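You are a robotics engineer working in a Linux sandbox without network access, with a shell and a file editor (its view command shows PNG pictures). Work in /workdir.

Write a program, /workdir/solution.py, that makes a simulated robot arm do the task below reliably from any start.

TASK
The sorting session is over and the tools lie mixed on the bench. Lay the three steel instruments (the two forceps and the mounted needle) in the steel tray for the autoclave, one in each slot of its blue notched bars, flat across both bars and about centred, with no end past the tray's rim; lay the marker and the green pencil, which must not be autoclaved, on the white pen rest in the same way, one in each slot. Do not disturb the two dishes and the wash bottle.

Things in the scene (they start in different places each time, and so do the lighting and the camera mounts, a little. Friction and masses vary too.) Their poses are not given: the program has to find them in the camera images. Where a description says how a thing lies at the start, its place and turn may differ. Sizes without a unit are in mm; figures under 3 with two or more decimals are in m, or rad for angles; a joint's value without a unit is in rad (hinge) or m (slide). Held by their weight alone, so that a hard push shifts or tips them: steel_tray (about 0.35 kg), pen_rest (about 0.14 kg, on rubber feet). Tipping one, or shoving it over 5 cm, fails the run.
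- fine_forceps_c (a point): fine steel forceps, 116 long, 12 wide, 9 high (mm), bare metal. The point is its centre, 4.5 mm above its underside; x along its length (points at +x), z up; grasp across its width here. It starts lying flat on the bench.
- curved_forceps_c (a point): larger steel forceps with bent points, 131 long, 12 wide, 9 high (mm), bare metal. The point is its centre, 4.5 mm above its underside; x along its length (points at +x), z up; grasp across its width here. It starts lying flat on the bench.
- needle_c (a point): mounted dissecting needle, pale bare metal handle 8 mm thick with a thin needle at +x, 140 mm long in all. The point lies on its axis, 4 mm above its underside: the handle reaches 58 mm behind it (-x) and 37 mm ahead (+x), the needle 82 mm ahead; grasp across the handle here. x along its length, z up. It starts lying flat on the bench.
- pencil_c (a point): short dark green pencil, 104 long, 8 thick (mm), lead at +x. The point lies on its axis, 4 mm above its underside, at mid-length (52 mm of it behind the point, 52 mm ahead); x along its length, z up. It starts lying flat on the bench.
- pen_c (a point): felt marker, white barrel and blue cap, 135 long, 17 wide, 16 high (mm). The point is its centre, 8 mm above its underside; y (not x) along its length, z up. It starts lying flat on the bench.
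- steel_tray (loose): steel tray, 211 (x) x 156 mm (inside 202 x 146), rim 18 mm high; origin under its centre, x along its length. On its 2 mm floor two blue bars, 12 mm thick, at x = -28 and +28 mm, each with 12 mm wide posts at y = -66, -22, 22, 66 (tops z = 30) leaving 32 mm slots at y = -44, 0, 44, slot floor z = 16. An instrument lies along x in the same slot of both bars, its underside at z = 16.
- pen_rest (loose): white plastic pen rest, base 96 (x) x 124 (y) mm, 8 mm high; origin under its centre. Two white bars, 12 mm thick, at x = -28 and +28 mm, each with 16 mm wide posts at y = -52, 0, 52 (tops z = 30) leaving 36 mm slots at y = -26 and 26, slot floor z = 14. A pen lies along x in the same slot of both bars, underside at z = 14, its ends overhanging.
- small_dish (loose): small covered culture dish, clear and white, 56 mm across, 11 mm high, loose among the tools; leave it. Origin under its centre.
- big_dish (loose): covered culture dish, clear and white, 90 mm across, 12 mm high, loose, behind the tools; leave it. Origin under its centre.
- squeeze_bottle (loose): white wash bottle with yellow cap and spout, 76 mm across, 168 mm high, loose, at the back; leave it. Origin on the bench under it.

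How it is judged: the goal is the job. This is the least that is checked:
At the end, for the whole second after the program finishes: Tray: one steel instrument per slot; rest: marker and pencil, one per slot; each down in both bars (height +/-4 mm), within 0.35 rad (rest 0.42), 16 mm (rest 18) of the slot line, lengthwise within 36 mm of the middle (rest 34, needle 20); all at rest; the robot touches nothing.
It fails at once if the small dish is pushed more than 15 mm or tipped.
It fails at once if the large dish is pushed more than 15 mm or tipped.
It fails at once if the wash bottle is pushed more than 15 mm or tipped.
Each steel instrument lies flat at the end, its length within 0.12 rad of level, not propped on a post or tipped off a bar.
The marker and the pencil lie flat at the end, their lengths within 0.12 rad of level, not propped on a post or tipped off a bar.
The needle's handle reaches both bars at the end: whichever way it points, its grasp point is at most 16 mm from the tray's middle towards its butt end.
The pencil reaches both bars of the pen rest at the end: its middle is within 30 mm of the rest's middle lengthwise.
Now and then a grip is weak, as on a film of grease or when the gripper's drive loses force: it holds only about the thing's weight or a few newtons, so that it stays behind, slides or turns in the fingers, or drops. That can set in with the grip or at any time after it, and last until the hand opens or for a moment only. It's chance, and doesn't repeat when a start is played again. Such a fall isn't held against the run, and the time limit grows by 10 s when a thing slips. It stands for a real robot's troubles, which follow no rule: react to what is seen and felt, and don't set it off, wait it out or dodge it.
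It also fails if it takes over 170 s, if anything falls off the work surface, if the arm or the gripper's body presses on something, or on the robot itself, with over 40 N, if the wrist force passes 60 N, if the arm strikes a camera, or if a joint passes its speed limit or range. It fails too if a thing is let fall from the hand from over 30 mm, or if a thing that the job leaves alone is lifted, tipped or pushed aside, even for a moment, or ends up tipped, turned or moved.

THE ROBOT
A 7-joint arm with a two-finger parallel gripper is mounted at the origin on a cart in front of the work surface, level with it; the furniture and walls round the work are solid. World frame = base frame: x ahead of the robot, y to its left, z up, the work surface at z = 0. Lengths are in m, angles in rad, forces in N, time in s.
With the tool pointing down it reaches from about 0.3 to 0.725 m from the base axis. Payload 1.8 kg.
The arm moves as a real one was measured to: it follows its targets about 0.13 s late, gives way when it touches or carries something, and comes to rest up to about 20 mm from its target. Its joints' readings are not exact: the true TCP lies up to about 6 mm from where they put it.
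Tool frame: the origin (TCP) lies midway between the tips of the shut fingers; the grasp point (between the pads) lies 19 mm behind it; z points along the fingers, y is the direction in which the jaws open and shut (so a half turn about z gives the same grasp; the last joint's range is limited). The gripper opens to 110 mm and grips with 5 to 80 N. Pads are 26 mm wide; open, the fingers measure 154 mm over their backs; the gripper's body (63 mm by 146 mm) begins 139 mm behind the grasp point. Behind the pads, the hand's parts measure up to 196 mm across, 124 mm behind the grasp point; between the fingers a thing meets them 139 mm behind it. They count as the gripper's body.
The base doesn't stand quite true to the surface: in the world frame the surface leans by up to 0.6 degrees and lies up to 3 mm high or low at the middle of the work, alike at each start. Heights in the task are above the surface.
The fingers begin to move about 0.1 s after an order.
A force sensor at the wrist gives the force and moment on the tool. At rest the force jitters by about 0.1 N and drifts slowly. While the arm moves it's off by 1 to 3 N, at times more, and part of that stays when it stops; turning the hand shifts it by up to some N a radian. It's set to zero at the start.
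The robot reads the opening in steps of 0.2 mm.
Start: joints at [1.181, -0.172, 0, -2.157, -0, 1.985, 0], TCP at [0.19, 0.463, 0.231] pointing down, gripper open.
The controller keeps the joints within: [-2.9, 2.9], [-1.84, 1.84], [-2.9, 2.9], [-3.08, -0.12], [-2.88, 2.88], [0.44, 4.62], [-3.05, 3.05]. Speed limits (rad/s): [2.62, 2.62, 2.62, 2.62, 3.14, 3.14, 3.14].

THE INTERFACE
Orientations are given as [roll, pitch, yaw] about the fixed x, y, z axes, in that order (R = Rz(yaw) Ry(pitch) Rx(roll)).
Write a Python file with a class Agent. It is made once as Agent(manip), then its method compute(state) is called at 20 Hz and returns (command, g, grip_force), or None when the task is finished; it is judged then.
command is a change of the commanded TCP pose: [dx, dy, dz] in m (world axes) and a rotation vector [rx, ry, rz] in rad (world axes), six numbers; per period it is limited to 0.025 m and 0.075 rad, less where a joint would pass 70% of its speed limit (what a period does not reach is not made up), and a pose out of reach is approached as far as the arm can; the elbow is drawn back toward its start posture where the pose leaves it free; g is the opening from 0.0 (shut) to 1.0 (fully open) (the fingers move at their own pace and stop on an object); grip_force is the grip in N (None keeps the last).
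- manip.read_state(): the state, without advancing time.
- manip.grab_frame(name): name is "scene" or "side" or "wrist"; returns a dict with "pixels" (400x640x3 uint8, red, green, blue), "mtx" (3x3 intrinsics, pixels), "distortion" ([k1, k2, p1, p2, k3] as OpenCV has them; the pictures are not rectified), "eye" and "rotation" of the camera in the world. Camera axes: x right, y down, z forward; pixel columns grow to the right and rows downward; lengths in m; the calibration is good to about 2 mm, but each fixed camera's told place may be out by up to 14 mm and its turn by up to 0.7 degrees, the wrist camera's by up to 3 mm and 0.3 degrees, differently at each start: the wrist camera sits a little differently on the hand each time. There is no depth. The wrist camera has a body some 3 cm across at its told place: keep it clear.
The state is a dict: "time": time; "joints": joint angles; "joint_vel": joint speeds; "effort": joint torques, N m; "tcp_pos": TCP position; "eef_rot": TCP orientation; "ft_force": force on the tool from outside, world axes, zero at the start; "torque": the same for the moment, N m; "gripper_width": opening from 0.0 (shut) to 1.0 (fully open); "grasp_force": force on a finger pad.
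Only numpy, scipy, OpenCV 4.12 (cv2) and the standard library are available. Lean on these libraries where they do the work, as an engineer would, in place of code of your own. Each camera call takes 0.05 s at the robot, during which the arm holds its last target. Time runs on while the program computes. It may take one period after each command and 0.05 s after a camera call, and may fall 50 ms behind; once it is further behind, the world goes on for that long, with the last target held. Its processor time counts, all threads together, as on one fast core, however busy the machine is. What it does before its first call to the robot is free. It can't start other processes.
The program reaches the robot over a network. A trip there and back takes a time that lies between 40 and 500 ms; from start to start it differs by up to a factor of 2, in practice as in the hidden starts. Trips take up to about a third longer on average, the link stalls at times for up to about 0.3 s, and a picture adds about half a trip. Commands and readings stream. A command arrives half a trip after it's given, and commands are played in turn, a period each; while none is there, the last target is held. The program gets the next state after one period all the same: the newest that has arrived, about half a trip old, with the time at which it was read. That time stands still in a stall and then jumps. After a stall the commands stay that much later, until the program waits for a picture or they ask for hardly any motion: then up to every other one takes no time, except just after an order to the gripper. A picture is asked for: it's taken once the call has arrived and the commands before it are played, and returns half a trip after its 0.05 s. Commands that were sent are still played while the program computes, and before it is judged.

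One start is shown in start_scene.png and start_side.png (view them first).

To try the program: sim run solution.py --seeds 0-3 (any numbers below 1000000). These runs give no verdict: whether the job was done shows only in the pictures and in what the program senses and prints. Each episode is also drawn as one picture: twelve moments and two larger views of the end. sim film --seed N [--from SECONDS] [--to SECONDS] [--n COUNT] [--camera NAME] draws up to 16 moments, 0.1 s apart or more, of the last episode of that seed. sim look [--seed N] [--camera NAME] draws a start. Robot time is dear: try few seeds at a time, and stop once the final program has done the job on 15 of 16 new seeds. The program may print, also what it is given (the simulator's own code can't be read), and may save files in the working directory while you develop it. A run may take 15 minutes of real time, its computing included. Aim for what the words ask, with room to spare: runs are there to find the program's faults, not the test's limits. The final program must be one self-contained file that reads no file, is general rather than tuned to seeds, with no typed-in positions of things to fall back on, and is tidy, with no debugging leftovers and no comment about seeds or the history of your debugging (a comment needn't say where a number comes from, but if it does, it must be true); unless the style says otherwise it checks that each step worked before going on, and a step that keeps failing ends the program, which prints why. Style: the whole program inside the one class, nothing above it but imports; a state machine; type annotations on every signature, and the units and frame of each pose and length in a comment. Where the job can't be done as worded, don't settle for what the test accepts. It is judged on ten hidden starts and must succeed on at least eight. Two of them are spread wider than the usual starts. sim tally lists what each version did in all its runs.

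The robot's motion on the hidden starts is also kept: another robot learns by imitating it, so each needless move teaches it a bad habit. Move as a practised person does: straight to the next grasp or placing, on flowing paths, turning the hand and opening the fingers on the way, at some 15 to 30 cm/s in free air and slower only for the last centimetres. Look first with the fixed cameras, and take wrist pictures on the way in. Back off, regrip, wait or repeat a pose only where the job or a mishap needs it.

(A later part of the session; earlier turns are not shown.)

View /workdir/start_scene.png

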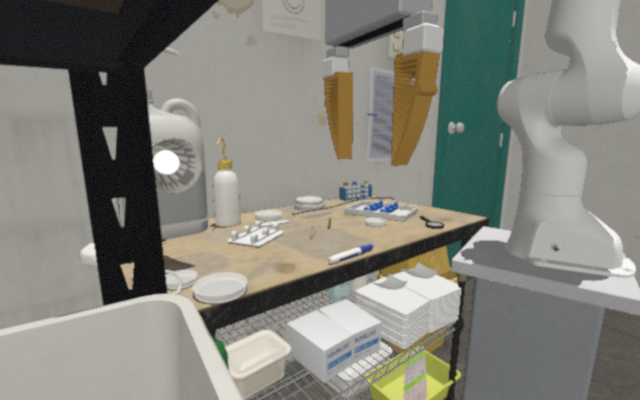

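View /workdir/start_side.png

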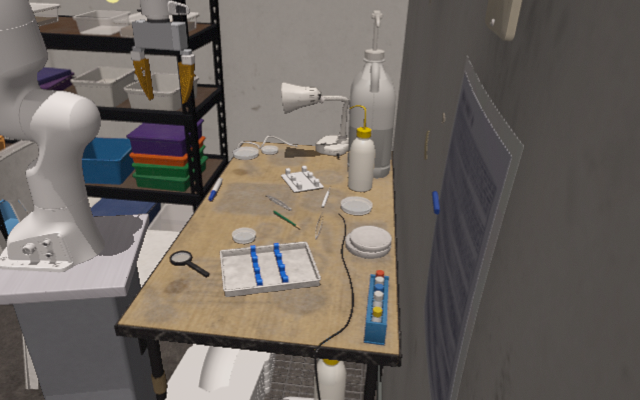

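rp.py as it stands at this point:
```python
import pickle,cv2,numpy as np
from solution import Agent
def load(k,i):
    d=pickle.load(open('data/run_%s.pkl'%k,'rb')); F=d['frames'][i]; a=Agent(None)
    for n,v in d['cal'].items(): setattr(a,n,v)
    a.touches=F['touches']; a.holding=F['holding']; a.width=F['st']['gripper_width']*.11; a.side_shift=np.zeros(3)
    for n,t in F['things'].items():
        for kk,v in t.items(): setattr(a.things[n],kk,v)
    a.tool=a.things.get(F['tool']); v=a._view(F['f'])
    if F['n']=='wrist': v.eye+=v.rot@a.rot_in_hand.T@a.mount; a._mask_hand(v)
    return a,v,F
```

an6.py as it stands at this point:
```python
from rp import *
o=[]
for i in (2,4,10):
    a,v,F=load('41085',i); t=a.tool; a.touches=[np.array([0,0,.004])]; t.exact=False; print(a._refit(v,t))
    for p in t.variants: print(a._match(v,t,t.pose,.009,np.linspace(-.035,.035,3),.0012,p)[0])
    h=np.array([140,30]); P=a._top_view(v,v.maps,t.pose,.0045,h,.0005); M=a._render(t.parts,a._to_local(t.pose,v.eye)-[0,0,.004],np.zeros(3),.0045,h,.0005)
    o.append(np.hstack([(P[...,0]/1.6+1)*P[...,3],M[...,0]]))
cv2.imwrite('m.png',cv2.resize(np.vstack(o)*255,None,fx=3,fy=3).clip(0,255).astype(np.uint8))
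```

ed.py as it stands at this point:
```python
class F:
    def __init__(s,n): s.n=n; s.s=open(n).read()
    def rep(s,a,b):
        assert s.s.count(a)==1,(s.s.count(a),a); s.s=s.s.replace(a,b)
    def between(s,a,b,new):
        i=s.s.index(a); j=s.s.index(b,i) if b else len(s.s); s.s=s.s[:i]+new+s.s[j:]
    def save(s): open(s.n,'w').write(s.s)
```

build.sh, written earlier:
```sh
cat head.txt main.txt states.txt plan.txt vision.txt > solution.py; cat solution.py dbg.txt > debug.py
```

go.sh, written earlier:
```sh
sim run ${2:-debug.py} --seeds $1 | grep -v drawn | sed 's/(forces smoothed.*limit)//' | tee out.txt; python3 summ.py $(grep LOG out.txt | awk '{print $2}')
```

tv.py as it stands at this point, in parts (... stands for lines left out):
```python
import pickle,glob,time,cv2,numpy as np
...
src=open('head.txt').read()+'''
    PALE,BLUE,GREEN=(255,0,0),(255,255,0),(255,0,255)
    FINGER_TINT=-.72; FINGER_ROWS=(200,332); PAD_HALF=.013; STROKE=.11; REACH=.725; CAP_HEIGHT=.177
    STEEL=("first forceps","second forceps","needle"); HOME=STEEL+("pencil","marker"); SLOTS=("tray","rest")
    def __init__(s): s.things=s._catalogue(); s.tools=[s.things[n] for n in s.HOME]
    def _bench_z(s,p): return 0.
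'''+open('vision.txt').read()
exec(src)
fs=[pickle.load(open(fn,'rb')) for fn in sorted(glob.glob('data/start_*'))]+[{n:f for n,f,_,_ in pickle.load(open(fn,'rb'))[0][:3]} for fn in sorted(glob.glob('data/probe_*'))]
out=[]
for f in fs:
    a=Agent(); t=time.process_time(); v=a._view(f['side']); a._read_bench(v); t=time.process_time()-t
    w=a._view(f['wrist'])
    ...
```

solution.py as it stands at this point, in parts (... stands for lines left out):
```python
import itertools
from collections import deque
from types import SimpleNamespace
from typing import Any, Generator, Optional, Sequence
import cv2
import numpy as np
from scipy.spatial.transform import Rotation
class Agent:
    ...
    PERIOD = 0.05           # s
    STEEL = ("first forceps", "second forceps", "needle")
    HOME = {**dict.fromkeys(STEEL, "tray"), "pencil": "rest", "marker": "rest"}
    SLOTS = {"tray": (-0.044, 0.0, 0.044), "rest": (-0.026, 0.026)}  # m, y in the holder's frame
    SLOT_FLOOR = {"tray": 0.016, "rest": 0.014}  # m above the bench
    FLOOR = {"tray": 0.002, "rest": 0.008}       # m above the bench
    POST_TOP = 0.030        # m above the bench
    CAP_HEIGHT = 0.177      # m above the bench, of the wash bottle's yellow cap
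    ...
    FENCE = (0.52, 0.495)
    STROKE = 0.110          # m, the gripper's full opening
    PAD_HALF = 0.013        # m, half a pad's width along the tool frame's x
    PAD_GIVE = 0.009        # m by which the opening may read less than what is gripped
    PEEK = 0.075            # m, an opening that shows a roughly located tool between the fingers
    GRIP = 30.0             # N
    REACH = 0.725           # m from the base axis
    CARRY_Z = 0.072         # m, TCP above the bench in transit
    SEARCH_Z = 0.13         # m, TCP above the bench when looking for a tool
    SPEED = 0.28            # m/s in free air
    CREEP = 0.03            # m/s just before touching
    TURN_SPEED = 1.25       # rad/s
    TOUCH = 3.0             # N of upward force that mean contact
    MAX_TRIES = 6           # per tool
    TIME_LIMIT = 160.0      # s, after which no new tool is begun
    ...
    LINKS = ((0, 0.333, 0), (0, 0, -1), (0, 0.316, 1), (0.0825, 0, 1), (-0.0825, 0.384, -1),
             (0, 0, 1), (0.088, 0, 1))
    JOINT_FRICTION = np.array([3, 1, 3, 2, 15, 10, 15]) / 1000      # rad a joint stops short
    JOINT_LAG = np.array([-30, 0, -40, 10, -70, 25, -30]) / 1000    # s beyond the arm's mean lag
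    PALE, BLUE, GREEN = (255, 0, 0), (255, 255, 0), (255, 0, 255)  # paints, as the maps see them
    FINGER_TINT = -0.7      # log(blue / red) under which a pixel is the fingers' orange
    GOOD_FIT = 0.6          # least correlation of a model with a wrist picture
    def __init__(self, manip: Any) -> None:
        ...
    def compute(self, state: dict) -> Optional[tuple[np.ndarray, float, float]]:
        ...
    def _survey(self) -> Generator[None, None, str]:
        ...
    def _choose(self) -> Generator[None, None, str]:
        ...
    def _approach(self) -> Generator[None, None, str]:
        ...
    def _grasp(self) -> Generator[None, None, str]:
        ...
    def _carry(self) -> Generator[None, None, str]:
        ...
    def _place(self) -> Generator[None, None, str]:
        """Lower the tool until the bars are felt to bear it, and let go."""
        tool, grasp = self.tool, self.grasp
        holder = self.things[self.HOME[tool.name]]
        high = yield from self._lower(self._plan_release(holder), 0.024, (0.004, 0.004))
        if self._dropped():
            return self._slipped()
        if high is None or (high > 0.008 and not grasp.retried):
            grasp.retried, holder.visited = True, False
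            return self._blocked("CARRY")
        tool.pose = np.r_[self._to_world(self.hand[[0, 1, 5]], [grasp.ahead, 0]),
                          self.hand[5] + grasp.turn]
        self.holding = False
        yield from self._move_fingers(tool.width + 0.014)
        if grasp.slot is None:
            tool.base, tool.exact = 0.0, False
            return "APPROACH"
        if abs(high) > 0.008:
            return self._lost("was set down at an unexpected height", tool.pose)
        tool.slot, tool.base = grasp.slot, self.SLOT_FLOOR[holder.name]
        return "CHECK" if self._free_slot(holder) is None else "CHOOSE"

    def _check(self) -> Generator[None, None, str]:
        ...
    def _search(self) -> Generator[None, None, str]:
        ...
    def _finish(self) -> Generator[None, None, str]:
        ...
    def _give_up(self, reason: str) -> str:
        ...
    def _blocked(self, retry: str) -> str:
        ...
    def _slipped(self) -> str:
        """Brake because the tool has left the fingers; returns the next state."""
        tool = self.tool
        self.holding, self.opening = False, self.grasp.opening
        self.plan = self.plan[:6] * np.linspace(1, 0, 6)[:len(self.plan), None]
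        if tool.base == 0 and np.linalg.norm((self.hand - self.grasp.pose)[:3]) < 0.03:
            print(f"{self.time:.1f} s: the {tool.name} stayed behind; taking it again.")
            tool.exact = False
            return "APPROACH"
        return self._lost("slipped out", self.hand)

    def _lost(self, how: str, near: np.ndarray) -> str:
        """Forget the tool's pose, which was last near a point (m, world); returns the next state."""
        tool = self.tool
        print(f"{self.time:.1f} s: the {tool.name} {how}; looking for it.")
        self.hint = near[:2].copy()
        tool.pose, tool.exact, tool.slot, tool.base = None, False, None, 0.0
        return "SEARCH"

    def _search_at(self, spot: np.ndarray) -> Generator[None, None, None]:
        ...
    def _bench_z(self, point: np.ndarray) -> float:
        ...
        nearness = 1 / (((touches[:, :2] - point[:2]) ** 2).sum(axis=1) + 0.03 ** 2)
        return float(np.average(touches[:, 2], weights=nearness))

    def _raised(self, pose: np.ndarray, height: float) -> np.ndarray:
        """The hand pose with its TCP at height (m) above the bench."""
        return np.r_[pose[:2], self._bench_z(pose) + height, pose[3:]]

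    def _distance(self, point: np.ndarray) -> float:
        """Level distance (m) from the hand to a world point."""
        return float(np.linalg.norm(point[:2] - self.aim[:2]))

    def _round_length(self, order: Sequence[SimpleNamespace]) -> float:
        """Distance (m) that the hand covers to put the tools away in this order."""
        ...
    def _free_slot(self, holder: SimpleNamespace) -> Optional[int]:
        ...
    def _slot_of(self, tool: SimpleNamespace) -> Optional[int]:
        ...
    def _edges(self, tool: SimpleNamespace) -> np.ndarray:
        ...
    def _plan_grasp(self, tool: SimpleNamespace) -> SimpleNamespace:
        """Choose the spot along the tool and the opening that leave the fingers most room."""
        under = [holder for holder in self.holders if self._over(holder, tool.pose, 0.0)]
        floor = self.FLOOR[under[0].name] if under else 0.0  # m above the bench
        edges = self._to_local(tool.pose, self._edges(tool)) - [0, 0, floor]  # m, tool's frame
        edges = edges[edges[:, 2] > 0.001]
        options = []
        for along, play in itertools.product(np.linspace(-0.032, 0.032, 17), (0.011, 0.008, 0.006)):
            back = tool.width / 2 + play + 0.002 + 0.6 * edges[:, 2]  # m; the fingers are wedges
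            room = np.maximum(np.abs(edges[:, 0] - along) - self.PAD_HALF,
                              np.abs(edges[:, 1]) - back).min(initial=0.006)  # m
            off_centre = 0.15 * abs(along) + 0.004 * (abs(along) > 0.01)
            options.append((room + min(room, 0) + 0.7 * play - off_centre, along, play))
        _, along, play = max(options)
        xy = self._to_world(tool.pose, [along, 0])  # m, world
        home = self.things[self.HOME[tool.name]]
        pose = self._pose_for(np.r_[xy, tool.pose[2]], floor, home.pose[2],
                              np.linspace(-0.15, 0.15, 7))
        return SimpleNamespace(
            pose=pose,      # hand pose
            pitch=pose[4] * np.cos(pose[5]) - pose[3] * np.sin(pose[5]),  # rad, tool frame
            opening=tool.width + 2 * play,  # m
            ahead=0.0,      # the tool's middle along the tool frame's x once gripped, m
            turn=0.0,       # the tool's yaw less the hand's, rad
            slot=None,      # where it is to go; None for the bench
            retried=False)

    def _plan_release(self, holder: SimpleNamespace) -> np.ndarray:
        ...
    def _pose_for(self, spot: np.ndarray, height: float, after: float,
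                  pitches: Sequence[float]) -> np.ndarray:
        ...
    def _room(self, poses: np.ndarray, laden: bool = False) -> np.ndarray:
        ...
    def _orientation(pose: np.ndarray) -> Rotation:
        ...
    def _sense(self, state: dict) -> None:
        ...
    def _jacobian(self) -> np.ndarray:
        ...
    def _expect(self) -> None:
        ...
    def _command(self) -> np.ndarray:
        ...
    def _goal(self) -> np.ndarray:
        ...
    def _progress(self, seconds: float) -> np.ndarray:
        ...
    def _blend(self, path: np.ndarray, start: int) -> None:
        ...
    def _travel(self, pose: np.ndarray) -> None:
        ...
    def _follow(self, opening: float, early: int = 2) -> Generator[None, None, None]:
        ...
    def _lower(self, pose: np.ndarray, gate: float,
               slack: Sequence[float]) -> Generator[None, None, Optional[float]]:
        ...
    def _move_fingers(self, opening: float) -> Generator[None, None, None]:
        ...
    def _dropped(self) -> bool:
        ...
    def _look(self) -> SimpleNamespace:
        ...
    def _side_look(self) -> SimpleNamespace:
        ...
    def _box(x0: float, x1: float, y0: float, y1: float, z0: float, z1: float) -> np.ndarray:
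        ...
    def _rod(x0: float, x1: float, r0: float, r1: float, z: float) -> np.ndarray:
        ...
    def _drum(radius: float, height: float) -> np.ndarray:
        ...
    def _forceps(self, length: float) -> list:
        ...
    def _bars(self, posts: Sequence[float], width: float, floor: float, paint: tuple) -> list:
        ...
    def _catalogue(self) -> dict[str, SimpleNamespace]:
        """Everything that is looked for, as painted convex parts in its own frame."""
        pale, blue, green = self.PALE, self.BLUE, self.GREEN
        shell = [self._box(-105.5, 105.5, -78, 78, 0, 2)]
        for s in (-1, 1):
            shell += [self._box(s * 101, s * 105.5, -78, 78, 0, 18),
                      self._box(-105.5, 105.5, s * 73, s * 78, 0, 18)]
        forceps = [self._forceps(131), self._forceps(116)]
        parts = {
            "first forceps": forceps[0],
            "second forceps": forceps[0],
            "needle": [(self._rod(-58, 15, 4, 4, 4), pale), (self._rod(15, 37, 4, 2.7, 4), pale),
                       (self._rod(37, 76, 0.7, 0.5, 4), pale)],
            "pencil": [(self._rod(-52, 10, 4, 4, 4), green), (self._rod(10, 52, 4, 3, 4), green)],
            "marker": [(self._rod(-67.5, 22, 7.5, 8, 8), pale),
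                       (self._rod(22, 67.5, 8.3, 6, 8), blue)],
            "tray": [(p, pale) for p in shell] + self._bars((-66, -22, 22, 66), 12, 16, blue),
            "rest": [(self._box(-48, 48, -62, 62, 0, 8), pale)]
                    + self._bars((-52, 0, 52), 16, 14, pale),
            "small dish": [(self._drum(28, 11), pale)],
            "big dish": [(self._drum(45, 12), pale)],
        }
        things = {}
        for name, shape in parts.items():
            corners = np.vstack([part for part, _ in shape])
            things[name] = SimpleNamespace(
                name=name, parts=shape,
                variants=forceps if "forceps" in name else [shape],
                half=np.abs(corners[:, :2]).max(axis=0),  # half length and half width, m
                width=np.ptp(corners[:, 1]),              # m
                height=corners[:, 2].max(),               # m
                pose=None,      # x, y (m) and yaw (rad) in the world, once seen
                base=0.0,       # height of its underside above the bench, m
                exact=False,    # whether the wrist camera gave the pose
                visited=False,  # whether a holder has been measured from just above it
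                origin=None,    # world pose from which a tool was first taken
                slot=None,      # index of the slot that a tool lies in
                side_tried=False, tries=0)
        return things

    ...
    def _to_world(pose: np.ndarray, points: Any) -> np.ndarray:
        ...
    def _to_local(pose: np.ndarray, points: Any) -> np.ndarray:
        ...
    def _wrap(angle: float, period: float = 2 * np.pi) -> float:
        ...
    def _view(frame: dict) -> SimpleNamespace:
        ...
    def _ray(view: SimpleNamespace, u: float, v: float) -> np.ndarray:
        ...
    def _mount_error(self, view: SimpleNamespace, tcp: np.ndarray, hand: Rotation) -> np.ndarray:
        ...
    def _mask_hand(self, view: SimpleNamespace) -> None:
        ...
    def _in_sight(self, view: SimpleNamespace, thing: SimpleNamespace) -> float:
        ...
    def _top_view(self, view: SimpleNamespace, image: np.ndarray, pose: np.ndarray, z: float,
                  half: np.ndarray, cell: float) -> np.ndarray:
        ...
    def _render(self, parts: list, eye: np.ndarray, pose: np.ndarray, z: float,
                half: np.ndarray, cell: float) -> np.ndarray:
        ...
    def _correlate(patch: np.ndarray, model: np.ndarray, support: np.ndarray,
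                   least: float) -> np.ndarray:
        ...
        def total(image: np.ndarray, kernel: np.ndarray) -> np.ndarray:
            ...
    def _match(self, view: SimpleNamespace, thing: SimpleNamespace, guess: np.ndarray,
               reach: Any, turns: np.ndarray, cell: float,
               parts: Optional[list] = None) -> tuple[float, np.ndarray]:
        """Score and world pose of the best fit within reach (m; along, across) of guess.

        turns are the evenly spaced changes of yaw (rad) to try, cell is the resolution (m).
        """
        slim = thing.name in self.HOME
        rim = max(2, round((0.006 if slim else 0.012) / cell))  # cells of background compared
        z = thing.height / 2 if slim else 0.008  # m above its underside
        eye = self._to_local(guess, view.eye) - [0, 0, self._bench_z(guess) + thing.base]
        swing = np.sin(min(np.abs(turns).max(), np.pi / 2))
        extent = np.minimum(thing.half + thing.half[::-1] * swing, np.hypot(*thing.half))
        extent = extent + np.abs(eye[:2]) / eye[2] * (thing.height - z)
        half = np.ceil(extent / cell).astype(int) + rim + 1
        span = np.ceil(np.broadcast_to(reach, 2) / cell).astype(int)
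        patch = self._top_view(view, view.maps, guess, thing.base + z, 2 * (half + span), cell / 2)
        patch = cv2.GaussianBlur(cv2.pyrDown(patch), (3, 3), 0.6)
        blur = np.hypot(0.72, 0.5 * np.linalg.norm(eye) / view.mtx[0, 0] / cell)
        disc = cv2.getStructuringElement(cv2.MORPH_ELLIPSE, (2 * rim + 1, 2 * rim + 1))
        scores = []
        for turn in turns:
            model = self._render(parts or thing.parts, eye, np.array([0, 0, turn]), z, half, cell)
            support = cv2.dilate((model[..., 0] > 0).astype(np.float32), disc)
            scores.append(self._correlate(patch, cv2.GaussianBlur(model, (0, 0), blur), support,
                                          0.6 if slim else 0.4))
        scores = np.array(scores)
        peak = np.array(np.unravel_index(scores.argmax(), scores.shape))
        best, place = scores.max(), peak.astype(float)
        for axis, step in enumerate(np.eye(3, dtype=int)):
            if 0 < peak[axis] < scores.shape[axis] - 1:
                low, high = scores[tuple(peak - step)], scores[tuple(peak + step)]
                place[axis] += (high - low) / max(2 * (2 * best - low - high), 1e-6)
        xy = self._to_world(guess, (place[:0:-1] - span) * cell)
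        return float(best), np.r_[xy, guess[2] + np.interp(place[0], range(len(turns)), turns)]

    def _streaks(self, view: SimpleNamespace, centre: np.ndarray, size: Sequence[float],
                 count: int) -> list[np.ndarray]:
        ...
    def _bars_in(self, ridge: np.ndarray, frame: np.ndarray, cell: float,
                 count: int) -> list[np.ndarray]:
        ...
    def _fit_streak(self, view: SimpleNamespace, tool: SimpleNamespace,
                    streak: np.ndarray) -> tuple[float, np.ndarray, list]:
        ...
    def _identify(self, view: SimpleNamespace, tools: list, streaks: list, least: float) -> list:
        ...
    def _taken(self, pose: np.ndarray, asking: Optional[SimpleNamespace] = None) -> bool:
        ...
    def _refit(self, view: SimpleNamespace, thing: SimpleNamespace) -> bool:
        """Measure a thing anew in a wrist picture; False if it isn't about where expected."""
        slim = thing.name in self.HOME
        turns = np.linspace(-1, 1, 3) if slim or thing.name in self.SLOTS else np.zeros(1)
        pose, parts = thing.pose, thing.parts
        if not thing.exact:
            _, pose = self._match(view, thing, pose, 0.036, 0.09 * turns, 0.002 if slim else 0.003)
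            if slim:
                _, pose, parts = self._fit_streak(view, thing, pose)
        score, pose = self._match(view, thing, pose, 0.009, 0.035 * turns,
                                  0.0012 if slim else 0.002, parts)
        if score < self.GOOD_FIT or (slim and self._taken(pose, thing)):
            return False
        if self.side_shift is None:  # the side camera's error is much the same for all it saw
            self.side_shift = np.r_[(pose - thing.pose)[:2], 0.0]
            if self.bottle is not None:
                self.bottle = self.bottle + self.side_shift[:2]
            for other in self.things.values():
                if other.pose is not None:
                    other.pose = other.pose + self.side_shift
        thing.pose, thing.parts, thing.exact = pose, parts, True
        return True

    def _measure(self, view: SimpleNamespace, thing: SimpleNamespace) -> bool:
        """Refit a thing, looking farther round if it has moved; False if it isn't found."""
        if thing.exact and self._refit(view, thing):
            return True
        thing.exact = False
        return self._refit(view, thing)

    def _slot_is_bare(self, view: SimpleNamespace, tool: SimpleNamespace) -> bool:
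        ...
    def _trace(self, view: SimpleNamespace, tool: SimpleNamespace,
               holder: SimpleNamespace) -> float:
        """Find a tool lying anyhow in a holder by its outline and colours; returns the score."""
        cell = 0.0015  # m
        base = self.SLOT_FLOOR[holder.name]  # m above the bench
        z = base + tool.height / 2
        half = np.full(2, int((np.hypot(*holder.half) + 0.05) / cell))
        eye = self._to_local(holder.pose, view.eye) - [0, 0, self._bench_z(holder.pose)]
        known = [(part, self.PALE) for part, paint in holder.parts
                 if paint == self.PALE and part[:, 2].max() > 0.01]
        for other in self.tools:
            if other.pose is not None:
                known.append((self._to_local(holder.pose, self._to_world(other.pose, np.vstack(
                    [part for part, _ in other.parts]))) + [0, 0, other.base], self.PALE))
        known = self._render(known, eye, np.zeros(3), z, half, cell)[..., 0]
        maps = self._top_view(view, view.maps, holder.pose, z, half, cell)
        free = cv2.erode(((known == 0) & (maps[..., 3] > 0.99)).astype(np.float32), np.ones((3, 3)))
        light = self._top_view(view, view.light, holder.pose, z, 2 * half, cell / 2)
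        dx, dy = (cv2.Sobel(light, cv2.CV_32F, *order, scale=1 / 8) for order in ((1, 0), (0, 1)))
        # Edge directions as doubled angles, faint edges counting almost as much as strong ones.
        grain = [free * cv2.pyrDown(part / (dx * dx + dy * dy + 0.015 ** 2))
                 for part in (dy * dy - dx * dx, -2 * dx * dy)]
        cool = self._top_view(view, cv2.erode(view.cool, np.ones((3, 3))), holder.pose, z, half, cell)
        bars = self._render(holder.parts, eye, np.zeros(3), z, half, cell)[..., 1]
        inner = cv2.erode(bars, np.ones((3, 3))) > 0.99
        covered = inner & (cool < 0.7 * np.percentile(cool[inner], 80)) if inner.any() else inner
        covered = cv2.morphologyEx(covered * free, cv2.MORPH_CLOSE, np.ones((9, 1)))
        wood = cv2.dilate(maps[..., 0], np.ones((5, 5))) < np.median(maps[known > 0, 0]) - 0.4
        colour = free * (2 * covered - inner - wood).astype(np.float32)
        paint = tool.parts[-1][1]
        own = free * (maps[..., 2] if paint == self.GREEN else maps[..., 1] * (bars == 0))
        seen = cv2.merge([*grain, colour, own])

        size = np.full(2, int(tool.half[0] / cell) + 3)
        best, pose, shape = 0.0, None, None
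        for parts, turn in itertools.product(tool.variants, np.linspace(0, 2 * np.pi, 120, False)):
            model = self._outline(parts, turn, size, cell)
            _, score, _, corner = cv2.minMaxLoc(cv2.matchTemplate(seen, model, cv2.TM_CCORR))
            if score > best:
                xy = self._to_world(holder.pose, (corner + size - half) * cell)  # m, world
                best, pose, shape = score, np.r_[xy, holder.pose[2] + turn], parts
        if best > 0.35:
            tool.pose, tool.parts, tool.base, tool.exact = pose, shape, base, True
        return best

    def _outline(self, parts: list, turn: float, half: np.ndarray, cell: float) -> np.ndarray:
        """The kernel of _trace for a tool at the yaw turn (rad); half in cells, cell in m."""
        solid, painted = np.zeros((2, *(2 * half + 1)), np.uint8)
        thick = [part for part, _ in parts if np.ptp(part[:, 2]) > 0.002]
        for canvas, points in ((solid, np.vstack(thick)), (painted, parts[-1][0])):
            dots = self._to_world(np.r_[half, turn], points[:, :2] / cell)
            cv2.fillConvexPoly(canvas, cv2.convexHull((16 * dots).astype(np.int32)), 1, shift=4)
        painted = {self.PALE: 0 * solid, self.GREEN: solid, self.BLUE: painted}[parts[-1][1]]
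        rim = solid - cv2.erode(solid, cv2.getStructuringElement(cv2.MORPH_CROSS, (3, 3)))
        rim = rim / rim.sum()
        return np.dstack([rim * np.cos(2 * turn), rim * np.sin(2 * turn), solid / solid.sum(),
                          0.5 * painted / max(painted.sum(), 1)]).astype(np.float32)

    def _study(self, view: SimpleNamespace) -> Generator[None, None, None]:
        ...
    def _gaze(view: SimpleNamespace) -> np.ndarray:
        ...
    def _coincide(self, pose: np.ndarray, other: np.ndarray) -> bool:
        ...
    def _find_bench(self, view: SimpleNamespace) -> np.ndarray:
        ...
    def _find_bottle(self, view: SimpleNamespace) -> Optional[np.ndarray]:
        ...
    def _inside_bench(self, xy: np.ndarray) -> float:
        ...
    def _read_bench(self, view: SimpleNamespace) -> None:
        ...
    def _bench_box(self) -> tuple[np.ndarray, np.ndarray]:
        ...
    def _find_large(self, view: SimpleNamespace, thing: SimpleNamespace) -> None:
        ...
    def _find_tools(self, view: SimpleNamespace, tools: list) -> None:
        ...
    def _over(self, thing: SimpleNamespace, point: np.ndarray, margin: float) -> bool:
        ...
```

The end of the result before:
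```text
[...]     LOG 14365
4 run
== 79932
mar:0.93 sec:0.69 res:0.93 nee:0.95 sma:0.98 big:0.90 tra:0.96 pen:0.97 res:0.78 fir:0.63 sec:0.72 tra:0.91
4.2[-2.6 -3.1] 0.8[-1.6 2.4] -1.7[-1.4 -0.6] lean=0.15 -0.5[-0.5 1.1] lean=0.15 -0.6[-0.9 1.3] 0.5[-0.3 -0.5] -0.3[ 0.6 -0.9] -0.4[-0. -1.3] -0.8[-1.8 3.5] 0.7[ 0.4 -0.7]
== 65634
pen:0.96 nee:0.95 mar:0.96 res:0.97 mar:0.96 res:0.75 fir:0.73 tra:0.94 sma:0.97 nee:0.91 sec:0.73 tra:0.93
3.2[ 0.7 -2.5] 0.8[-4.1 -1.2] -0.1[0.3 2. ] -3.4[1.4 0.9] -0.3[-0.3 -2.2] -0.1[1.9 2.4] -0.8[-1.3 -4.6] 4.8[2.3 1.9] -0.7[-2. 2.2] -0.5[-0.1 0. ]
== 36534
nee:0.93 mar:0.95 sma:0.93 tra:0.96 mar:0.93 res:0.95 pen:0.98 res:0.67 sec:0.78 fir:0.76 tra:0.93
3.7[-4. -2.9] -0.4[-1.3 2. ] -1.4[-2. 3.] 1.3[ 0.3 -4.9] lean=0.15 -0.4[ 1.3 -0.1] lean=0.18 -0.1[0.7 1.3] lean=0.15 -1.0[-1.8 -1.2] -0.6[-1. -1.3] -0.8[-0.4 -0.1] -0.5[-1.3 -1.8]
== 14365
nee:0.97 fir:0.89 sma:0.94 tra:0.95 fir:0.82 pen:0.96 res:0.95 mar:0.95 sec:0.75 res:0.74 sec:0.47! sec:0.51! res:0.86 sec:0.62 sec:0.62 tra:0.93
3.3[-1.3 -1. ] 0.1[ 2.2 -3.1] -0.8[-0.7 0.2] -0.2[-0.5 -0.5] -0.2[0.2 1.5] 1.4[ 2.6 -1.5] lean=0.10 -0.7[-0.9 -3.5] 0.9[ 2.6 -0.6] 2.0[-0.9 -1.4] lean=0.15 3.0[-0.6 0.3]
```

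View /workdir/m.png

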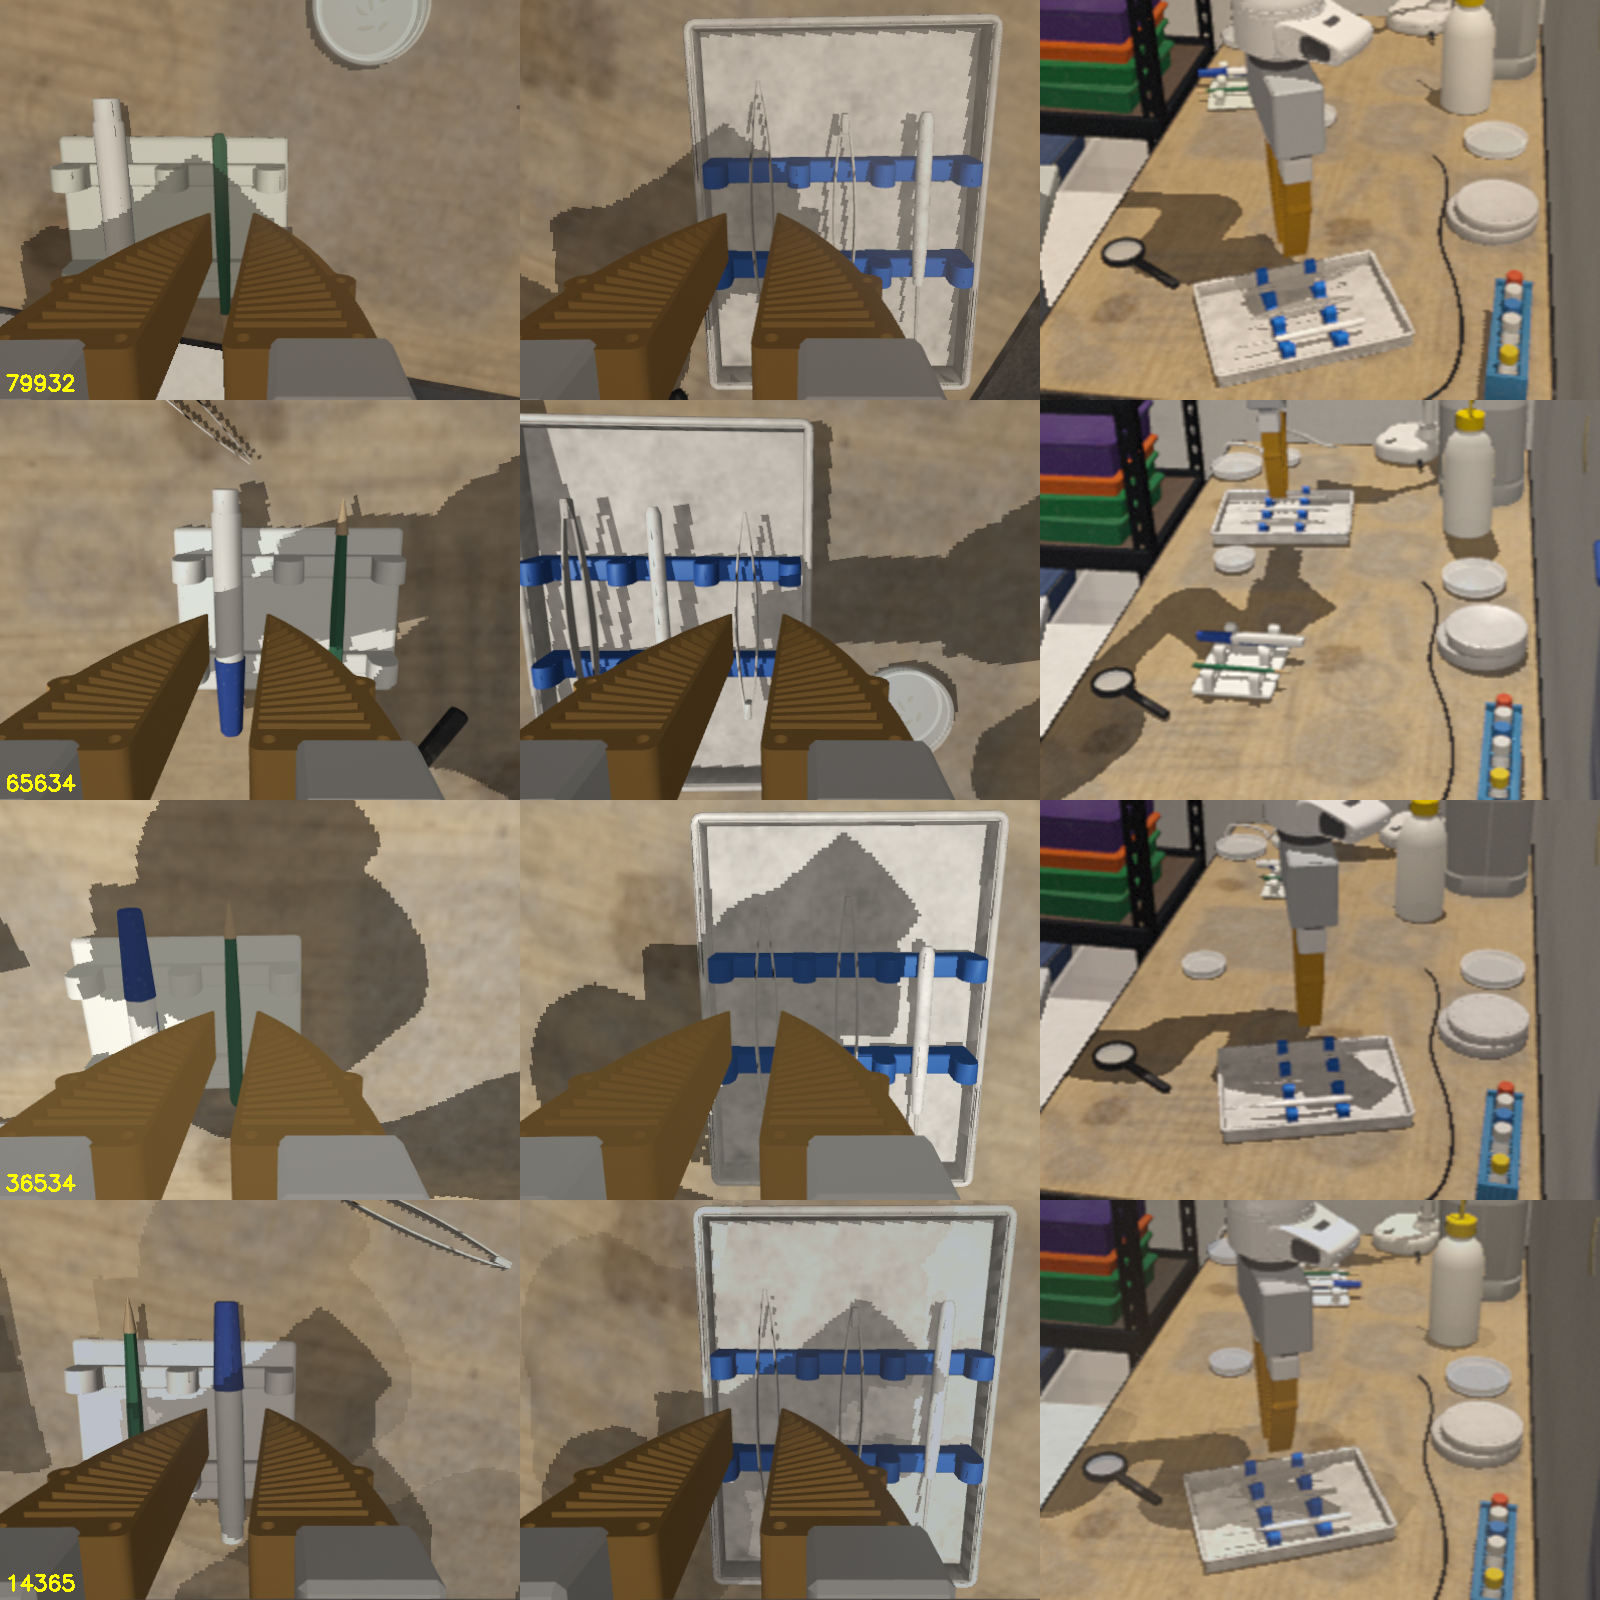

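```bash
cd /workdir; cat > an6.py <<'E'
from rp import *
import glob
o=[]
for fn in sorted(glob.glob('data/run_*')):
  k=fn[9:14]; d=pickle.load(open(fn,'rb'))
  for i,F in enumerate(d['frames']):
    if F['state']!='APPROACH' or F['tool'] not in Agent.STEEL: continue
    a,v,F=load(k,i); t=a.tool; t.exact=False; ok=a._refit(v,t)
    sc=a._match(v,t,t.pose,.009,np.linspace(-.035,.035,3),.0012,t.parts)[0]; print(k,i,t.name,ok,round(sc,2))
    h=np.array([170,26]); P=a._top_view(v,v.maps,t.pose,.0045,h,.0005); M=a._render(t.parts,a._to_local(t.pose,v.eye)-[0,0,.004],np.zeros(3),.0045,h,.0005)
    L=a._top_view(v,v.light,t.pose,.0045,h,.0005)
    o.append(np.hstack([(P[...,0]/1.6+1)*P[...,3],M[...,0],np.exp(L)/220]))
cv2.imwrite('m.png',cv2.resize(np.vstack(o)*255,None,fx=1.8,fy=1.8).clip(0,255).astype(np.uint8))
E
python3 an6.py
```

View /workdir/m.png

```text
14365 2 needle True 0.97
14365 4 first forceps True 0.85
14365 9 second forceps False 0.47
14365 12 second forceps True 0.63
36534 2 needle True 0.93
36534 8 second forceps True 0.78
36534 9 first forceps True 0.77
41085 2 first forceps True 0.79
41085 4 needle True 0.95
41085 5 second forceps True 0.78
65634 6 first forceps True 0.73
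65634 8 needle True 0.93
65634 10 second forceps True 0.75
79932 4 needle True 0.95
79932 8 first forceps True 0.63
79932 9 second forceps True 0.72
```

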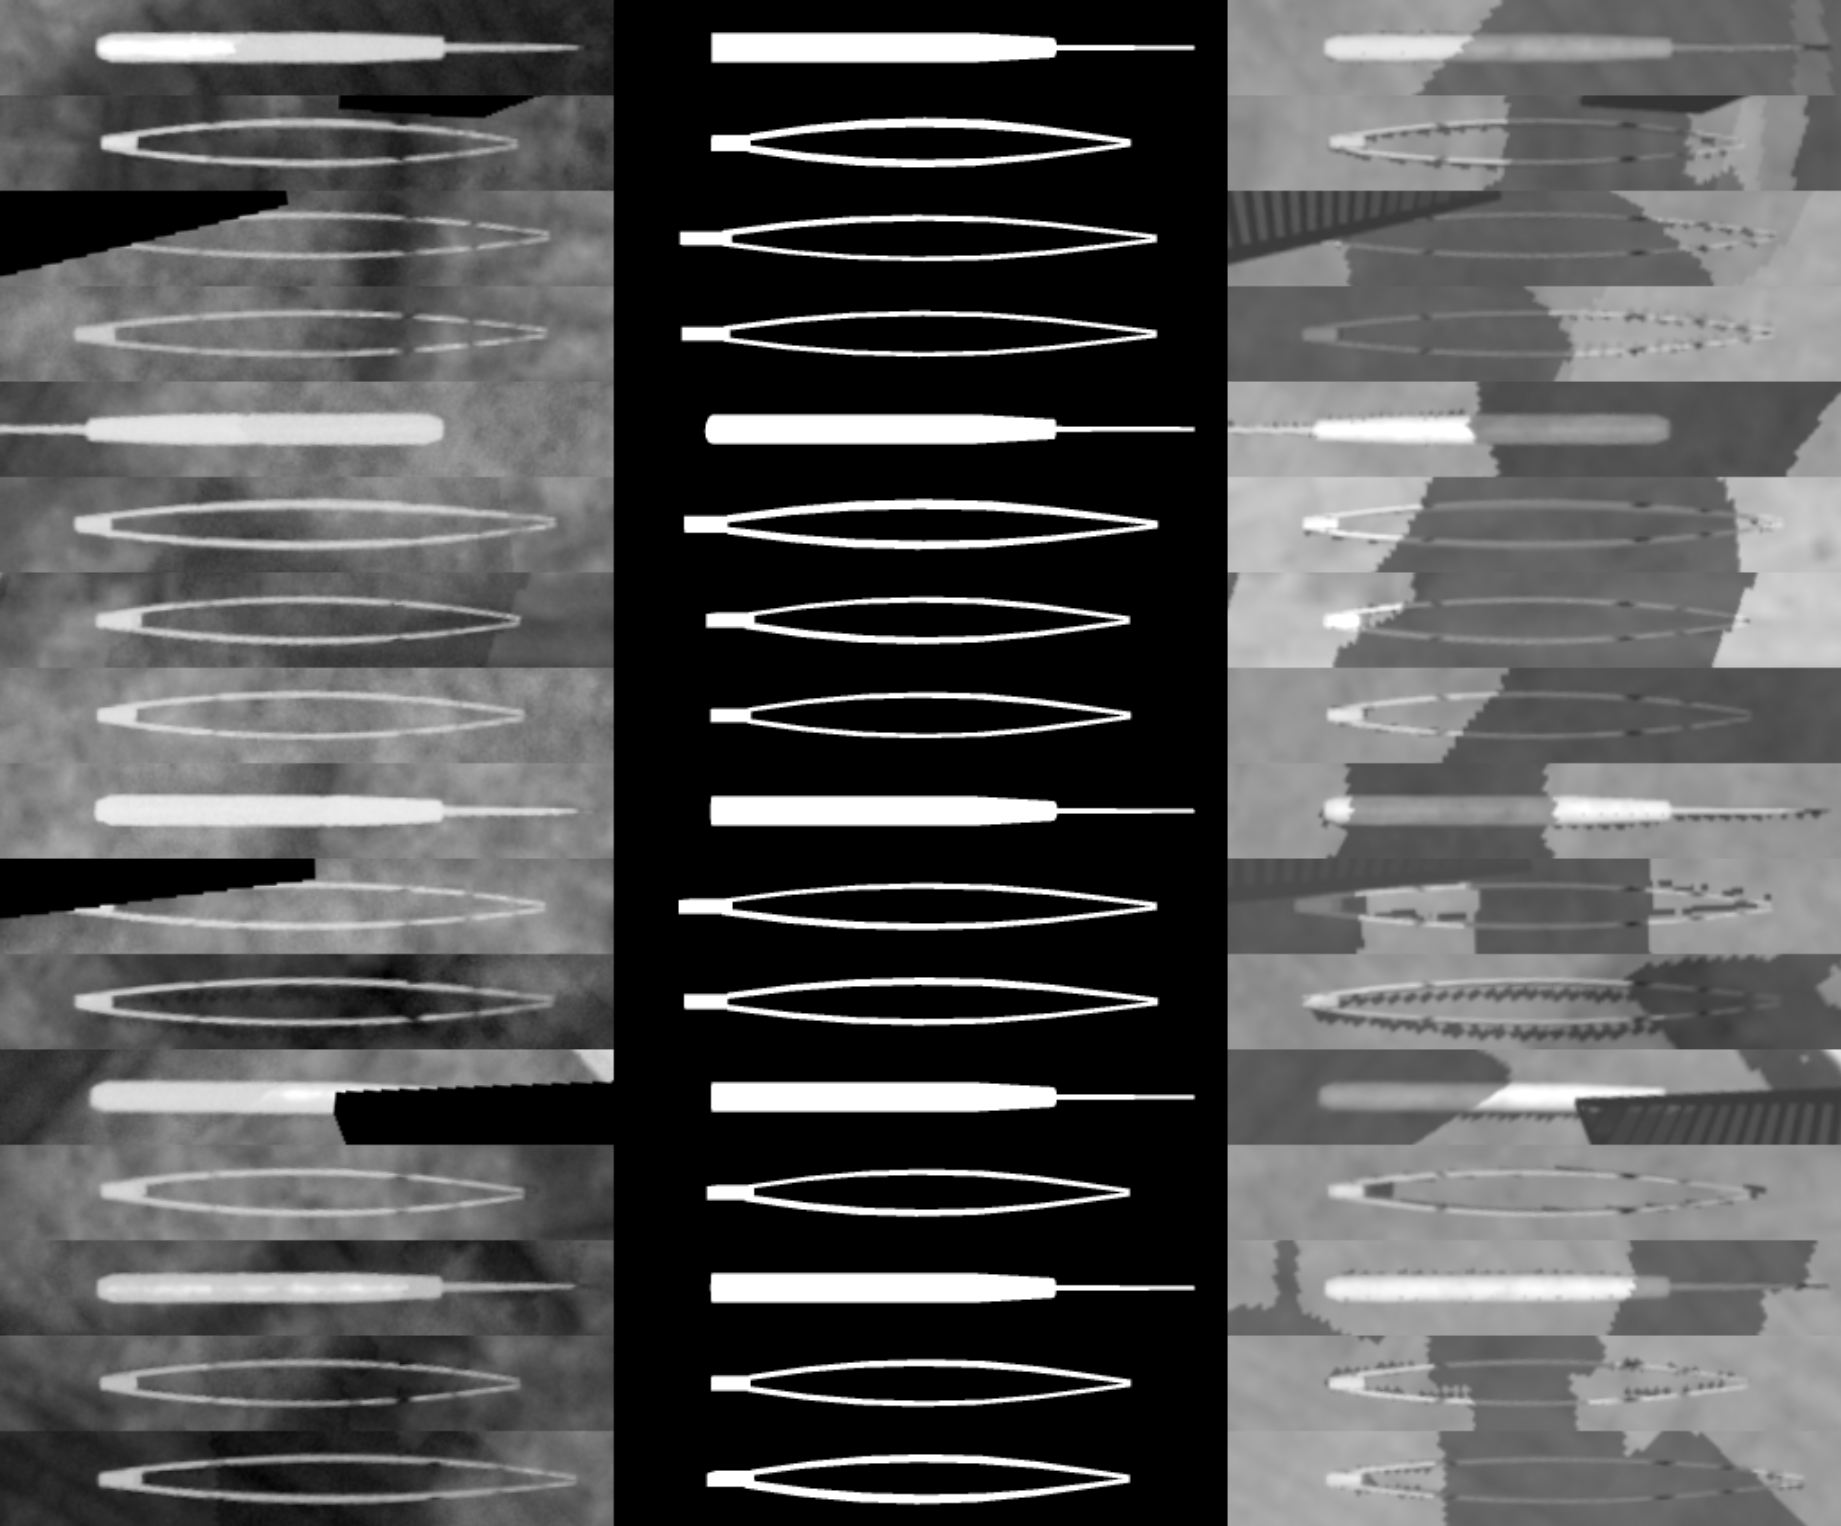

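```bash
cd /workdir; python3 - <<'E'
from ed import F
f=F('vision.txt')
f.rep('''        blur = np.hypot(0.72,''','''        valid = patch[..., 3] > 0.99
        if slim and valid.any():  # take out the stains on the wood
            filled = np.where(valid, patch[..., 0], np.median(patch[valid, 0]))
            across = np.ones((2 * round((0.008 + 0.6 * thing.width) / cell) + 1, 1), np.uint8)
            patch[..., 0] -= cv2.blur(cv2.morphologyEx(filled, cv2.MORPH_OPEN, across), (3, 3))
        elif thing.name == "rest":  # disregard the colours of the pens on it
            patch[..., 1:3] = 0
        blur = np.hypot(0.72,''')
f.rep('''        if self.side_shift is None:  # the''','''        if thing.name == "needle":
            pose = self._point_forward(view, pose)
        if self.side_shift is None and np.cos(pose[2] - thing.pose[2]) > 0:
            # The''')
f.rep("much the same for all it saw","much the same for all that it saw.")
f.rep('''    def _measure(''','''    def _point_forward(self, view: SimpleNamespace, pose: np.ndarray) -> np.ndarray:
        """The needle's world pose, turned end for end if the thin point is behind the handle."""
        both = (pose, np.r_[self._to_world(pose, [-0.021, 0]), pose[2] + np.pi])
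        shine = []
        for way in both:
            point = np.r_[self._to_world(way, [0.054, 0]), way[2]]  # world pose
            maps = self._top_view(view, view.maps, point, 0.004, np.array([26, 10]), 0.0005)
            valid = maps[..., 3].min(axis=0) > 0.99
            line = maps[6:15, :, 0].max(axis=0) - maps[[0, 2, -3, -1], :, 0].max(axis=0)
            shine.append(np.median(line[valid]) if valid.mean() > 0.25 else 0.12)
        return both[int(np.argmax(shine))]

    def _measure(''')
f.between("        best, pose, shape = 0.0, None, None","    def _outline",'''        turns = np.linspace(0, 2 * np.pi, 120, endpoint=False)
        if tool.name == "needle":  # its point hardly shows on steel, but a fall seldom reverses it
            turns = turns[np.cos(holder.pose[2] + turns - tool.last_yaw) > 0]
        best, pose = 0.0, None
        for turn in turns:
            model = self._outline(tool.parts, turn, size, cell)
            _, score, _, corner = cv2.minMaxLoc(cv2.matchTemplate(seen, model, cv2.TM_CCORR))
            if score > best:
                xy = self._to_world(holder.pose, (corner + size - half) * cell)  # m, world
                best, pose = score, np.r_[xy, holder.pose[2] + turn]
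        if best > 0.35:
            tool.pose, tool.base, tool.exact = pose, base, True
        return best

''')
f.rep("                slot=None, ","                last_yaw=0.0,   # a tool's yaw (rad, world) when it was lost\n                slot=None, ")
f.save()
f=F('states.txt')
f.rep("if abs(high) > 0.008:\n            return self._lost(\"was set down at an unexpected height\"","if high > 0.008:\n            return self._lost(\"was set down above its slot's floor\"")
f.rep('''        tool.pose = np.r_[self._to_world(self.hand[[0, 1, 5]], [grasp.ahead, 0]),
                          self.hand[5] + grasp.turn]
        self.holding = False
''','''        tool.pose, self.holding = self._held_pose(), False
''')
f.rep('self._lost("slipped out", self.hand)','self._lost("slipped out", self._held_pose())')
f.between("    def _lost","        tool.pose, tool.exact",'''    def _lost(self, how: str, last: np.ndarray) -> str:
        """Forget where the tool is, given its last world pose; returns the next state."""
        tool = self.tool
        print(f"{self.time:.1f} s: the {tool.name} {how}; looking for it.")
        self.hint, tool.last_yaw = last[:2], last[2]
''')
f.save()
f=F('plan.txt')
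f.rep("    def _distance(",'''    def _held_pose(self) -> np.ndarray:
        """World pose of the tool in the hand."""
        xy = self._to_world(self.hand[[0, 1, 5]], [self.grasp.ahead, 0])  # m, world
        return np.r_[xy, self.hand[5] + self.grasp.turn]

    def _distance(''')
f.save()
E
cat > drop.txt <<'E'

class Agent(Agent):
    """Harness only: opens the fingers once per tool during the carry."""
    def tamper(s,r):
        if r is None: return r
        if not hasattr(s,'dd'): s.dd={}; s.rng=np.random.default_rng(int(s.frames[1]['f']['pixels'].sum())); s.n=0
        if s.holding and s.state in('CARRY','PLACE'):
            t=s.tool.name
            if t not in s.dd: s.dd[t]=s.rng.choice([.003,.012,.03,.05,.08,.14])
            h=s.things[s.HOME[t]]
            if s.dd[t] and s.aim[2]>.04 and np.linalg.norm((s._goal()-s.aim)[:2])<s.dd[t]:
                print('  [harness drop]',t,s.dd[t]); s.dd[t]=0; s.n=6
        if s.n: s.n-=1; return r[0],(s.tool.width+.006)/.11,r[2]
        return r
E
echo 'cat debug.py drop.txt > drop.py' >> build.sh; sh build.sh; python3 an6.py | tr '\n' ';'; sh go.sh 5-6 drop.py
```

View /workdir/m.png

```text
14365 2 needle True 0.99;14365 4 first forceps True 0.89;14365 9 second forceps True 0.8;14365 12 second forceps True 0.78;36534 2 needle True 0.97;36534 8 second forceps True 0.89;36534 9 first forceps True 0.86;41085 2 first forceps True 0.84;41085 4 needle True 0.97;41085 5 second forceps True 0.84;65634 6 first forceps True 0.87;65634 8 needle True 0.98;65634 10 second forceps True 0.82;79932 4 needle True 0.98;79932 8 first forceps True 0.86;79932 9 second forceps True 0.89;seed 5: ran (67.88 s, 3.94 s of it while the program computed)
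  peaks : {'wrist_N': 13.7, 'joint_speed': 0.53}
  printed:
      [harness drop] needle 0.05
    7.7 s: the needle slipped out; looking for it.
      [harness drop] first forceps 0.05
    27.2 s: the first forceps slipped out; looking for it.
      [harness drop] pencil 0.003
    42.4 s: the pencil slipped out; looking for it.
    43.3 s: the pencil lies well in a slot.
      [harness drop] marker 0.08
    48.9 s: the marker slipped out; looking for it.
      [harness drop] second forceps 0.012
    64.3 s: the second forceps slipped out; looking for it.
    65.3 s: the second forceps lies well in a slot.
    All five tools lie in their slots.
    LOG 31576
seed 6: ran (74.09 s, 3.27 s of it while the program computed)
  peaks : {'wrist_N': 18.34, 'joint_speed': 0.45}
  printed:
      [harness drop] marker 0.05
    7.9 s: the marker slipped out; looking for it.
    28.1 s: the needle stayed behind; taking it again.
      [harness drop] needle 0.14
    33.5 s: the needle slipped out; looking for it.
    42.0 s: the second forceps is not where it was seen; looking for it.
      [harness drop] second forceps 0.003
    48.6 s: the second forceps slipped out; looking for it.
    49.8 s: the second forceps lies well in a slot.
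      [harness drop] first forceps 0.14
    56.0 s: the first forceps slipped out; looking for it.
      [harness drop] pencil 0.003
    70.8 s: the pencil slipped out; looking for it.
    71.9 s: the pencil lies well in a slot.
    All five tools lie in their slots.
    LOG 31977
2 run
== 31576
nee:0.98 mar:0.94 tra:0.93 tra:0.93 nee:0.98 tra:0.93 fir:0.86 sec:0.90 tra:0.91 pen:0.97 tra:0.93 pen:0.96 res:0.90 res:0.88 mar:0.96 res:0.80 res:0.84 mar:0.70 res:0.52! res:0.51! res:0.90 res:0.86 sec:0.84 tra:0.92
3.1[0.3 4.6] 54.7[-4.5 0.1] -0.6[0.8 0.1] -0.6[ 0.7 -3.1] -1.1[-2.2 -1.3] -0.0[ 1.6 -1.6] -0.8[ 2.2 -0.2] 38.8[ 5.8 -10.3] 3.6[-0.3 1.2] -13.1[-1.8 -0.5] -0.3[-0.3 -2.7] 36.6[3.6 2.1] -0.4[-0.1 0.9] 55.9[ 1.3 10.4] -0.6[0.6 0.1] -2.7[-2.7 0.2] -0.7[ 1.4 -1.8] 34.2[-2.6 0.1]
== 31977
mar:0.94 sec:0.86 res:0.98 res:0.95 mar:0.71 mar:0.70 mar:0.95 res:0.95 nee:0.98 nee:0.98 sma:0.96 tra:0.94 tra:0.94 nee:0.81 nee:0.91 fir:0.92 pen:0.98 tra:0.96 sec:0.48! sec:0.53! sec:0.81 sec:0.82 tra:0.95 fir:0.84 tra:0.94 tra:0.95 fir:0.91 fir:0.77 tra:0.94 tra:0.94 pen:0.97 big:0.98 res:0.91
4.1[ 0.7 -1.8] 53.2[-10.5 3.3] -0.9[-1.5 0.2] -0.1[-0.6 -2.4] -0.3[ 0.1 -0.5] -7.4[ 1.9 -0.1] -4.0[-2.3 -3.4] -1.6[ 0.4 -2.3] 53.8[-6.1 -4.9] lean=0.30 6.3[-0.1 -5.2] 3.7[-1.4 3.2] lean=0.35 -1.4[1.8 2. ] 20.8[-3.7 1.4] lean=0.05 -1.3[-4.8 0.6] 59.5[-14.7 3.6] -0.7[-3.5 -3.4] -0.1[1.5 0.8] -1.4[-1.8 -4.3] 31.1[-5. -1.8]
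```

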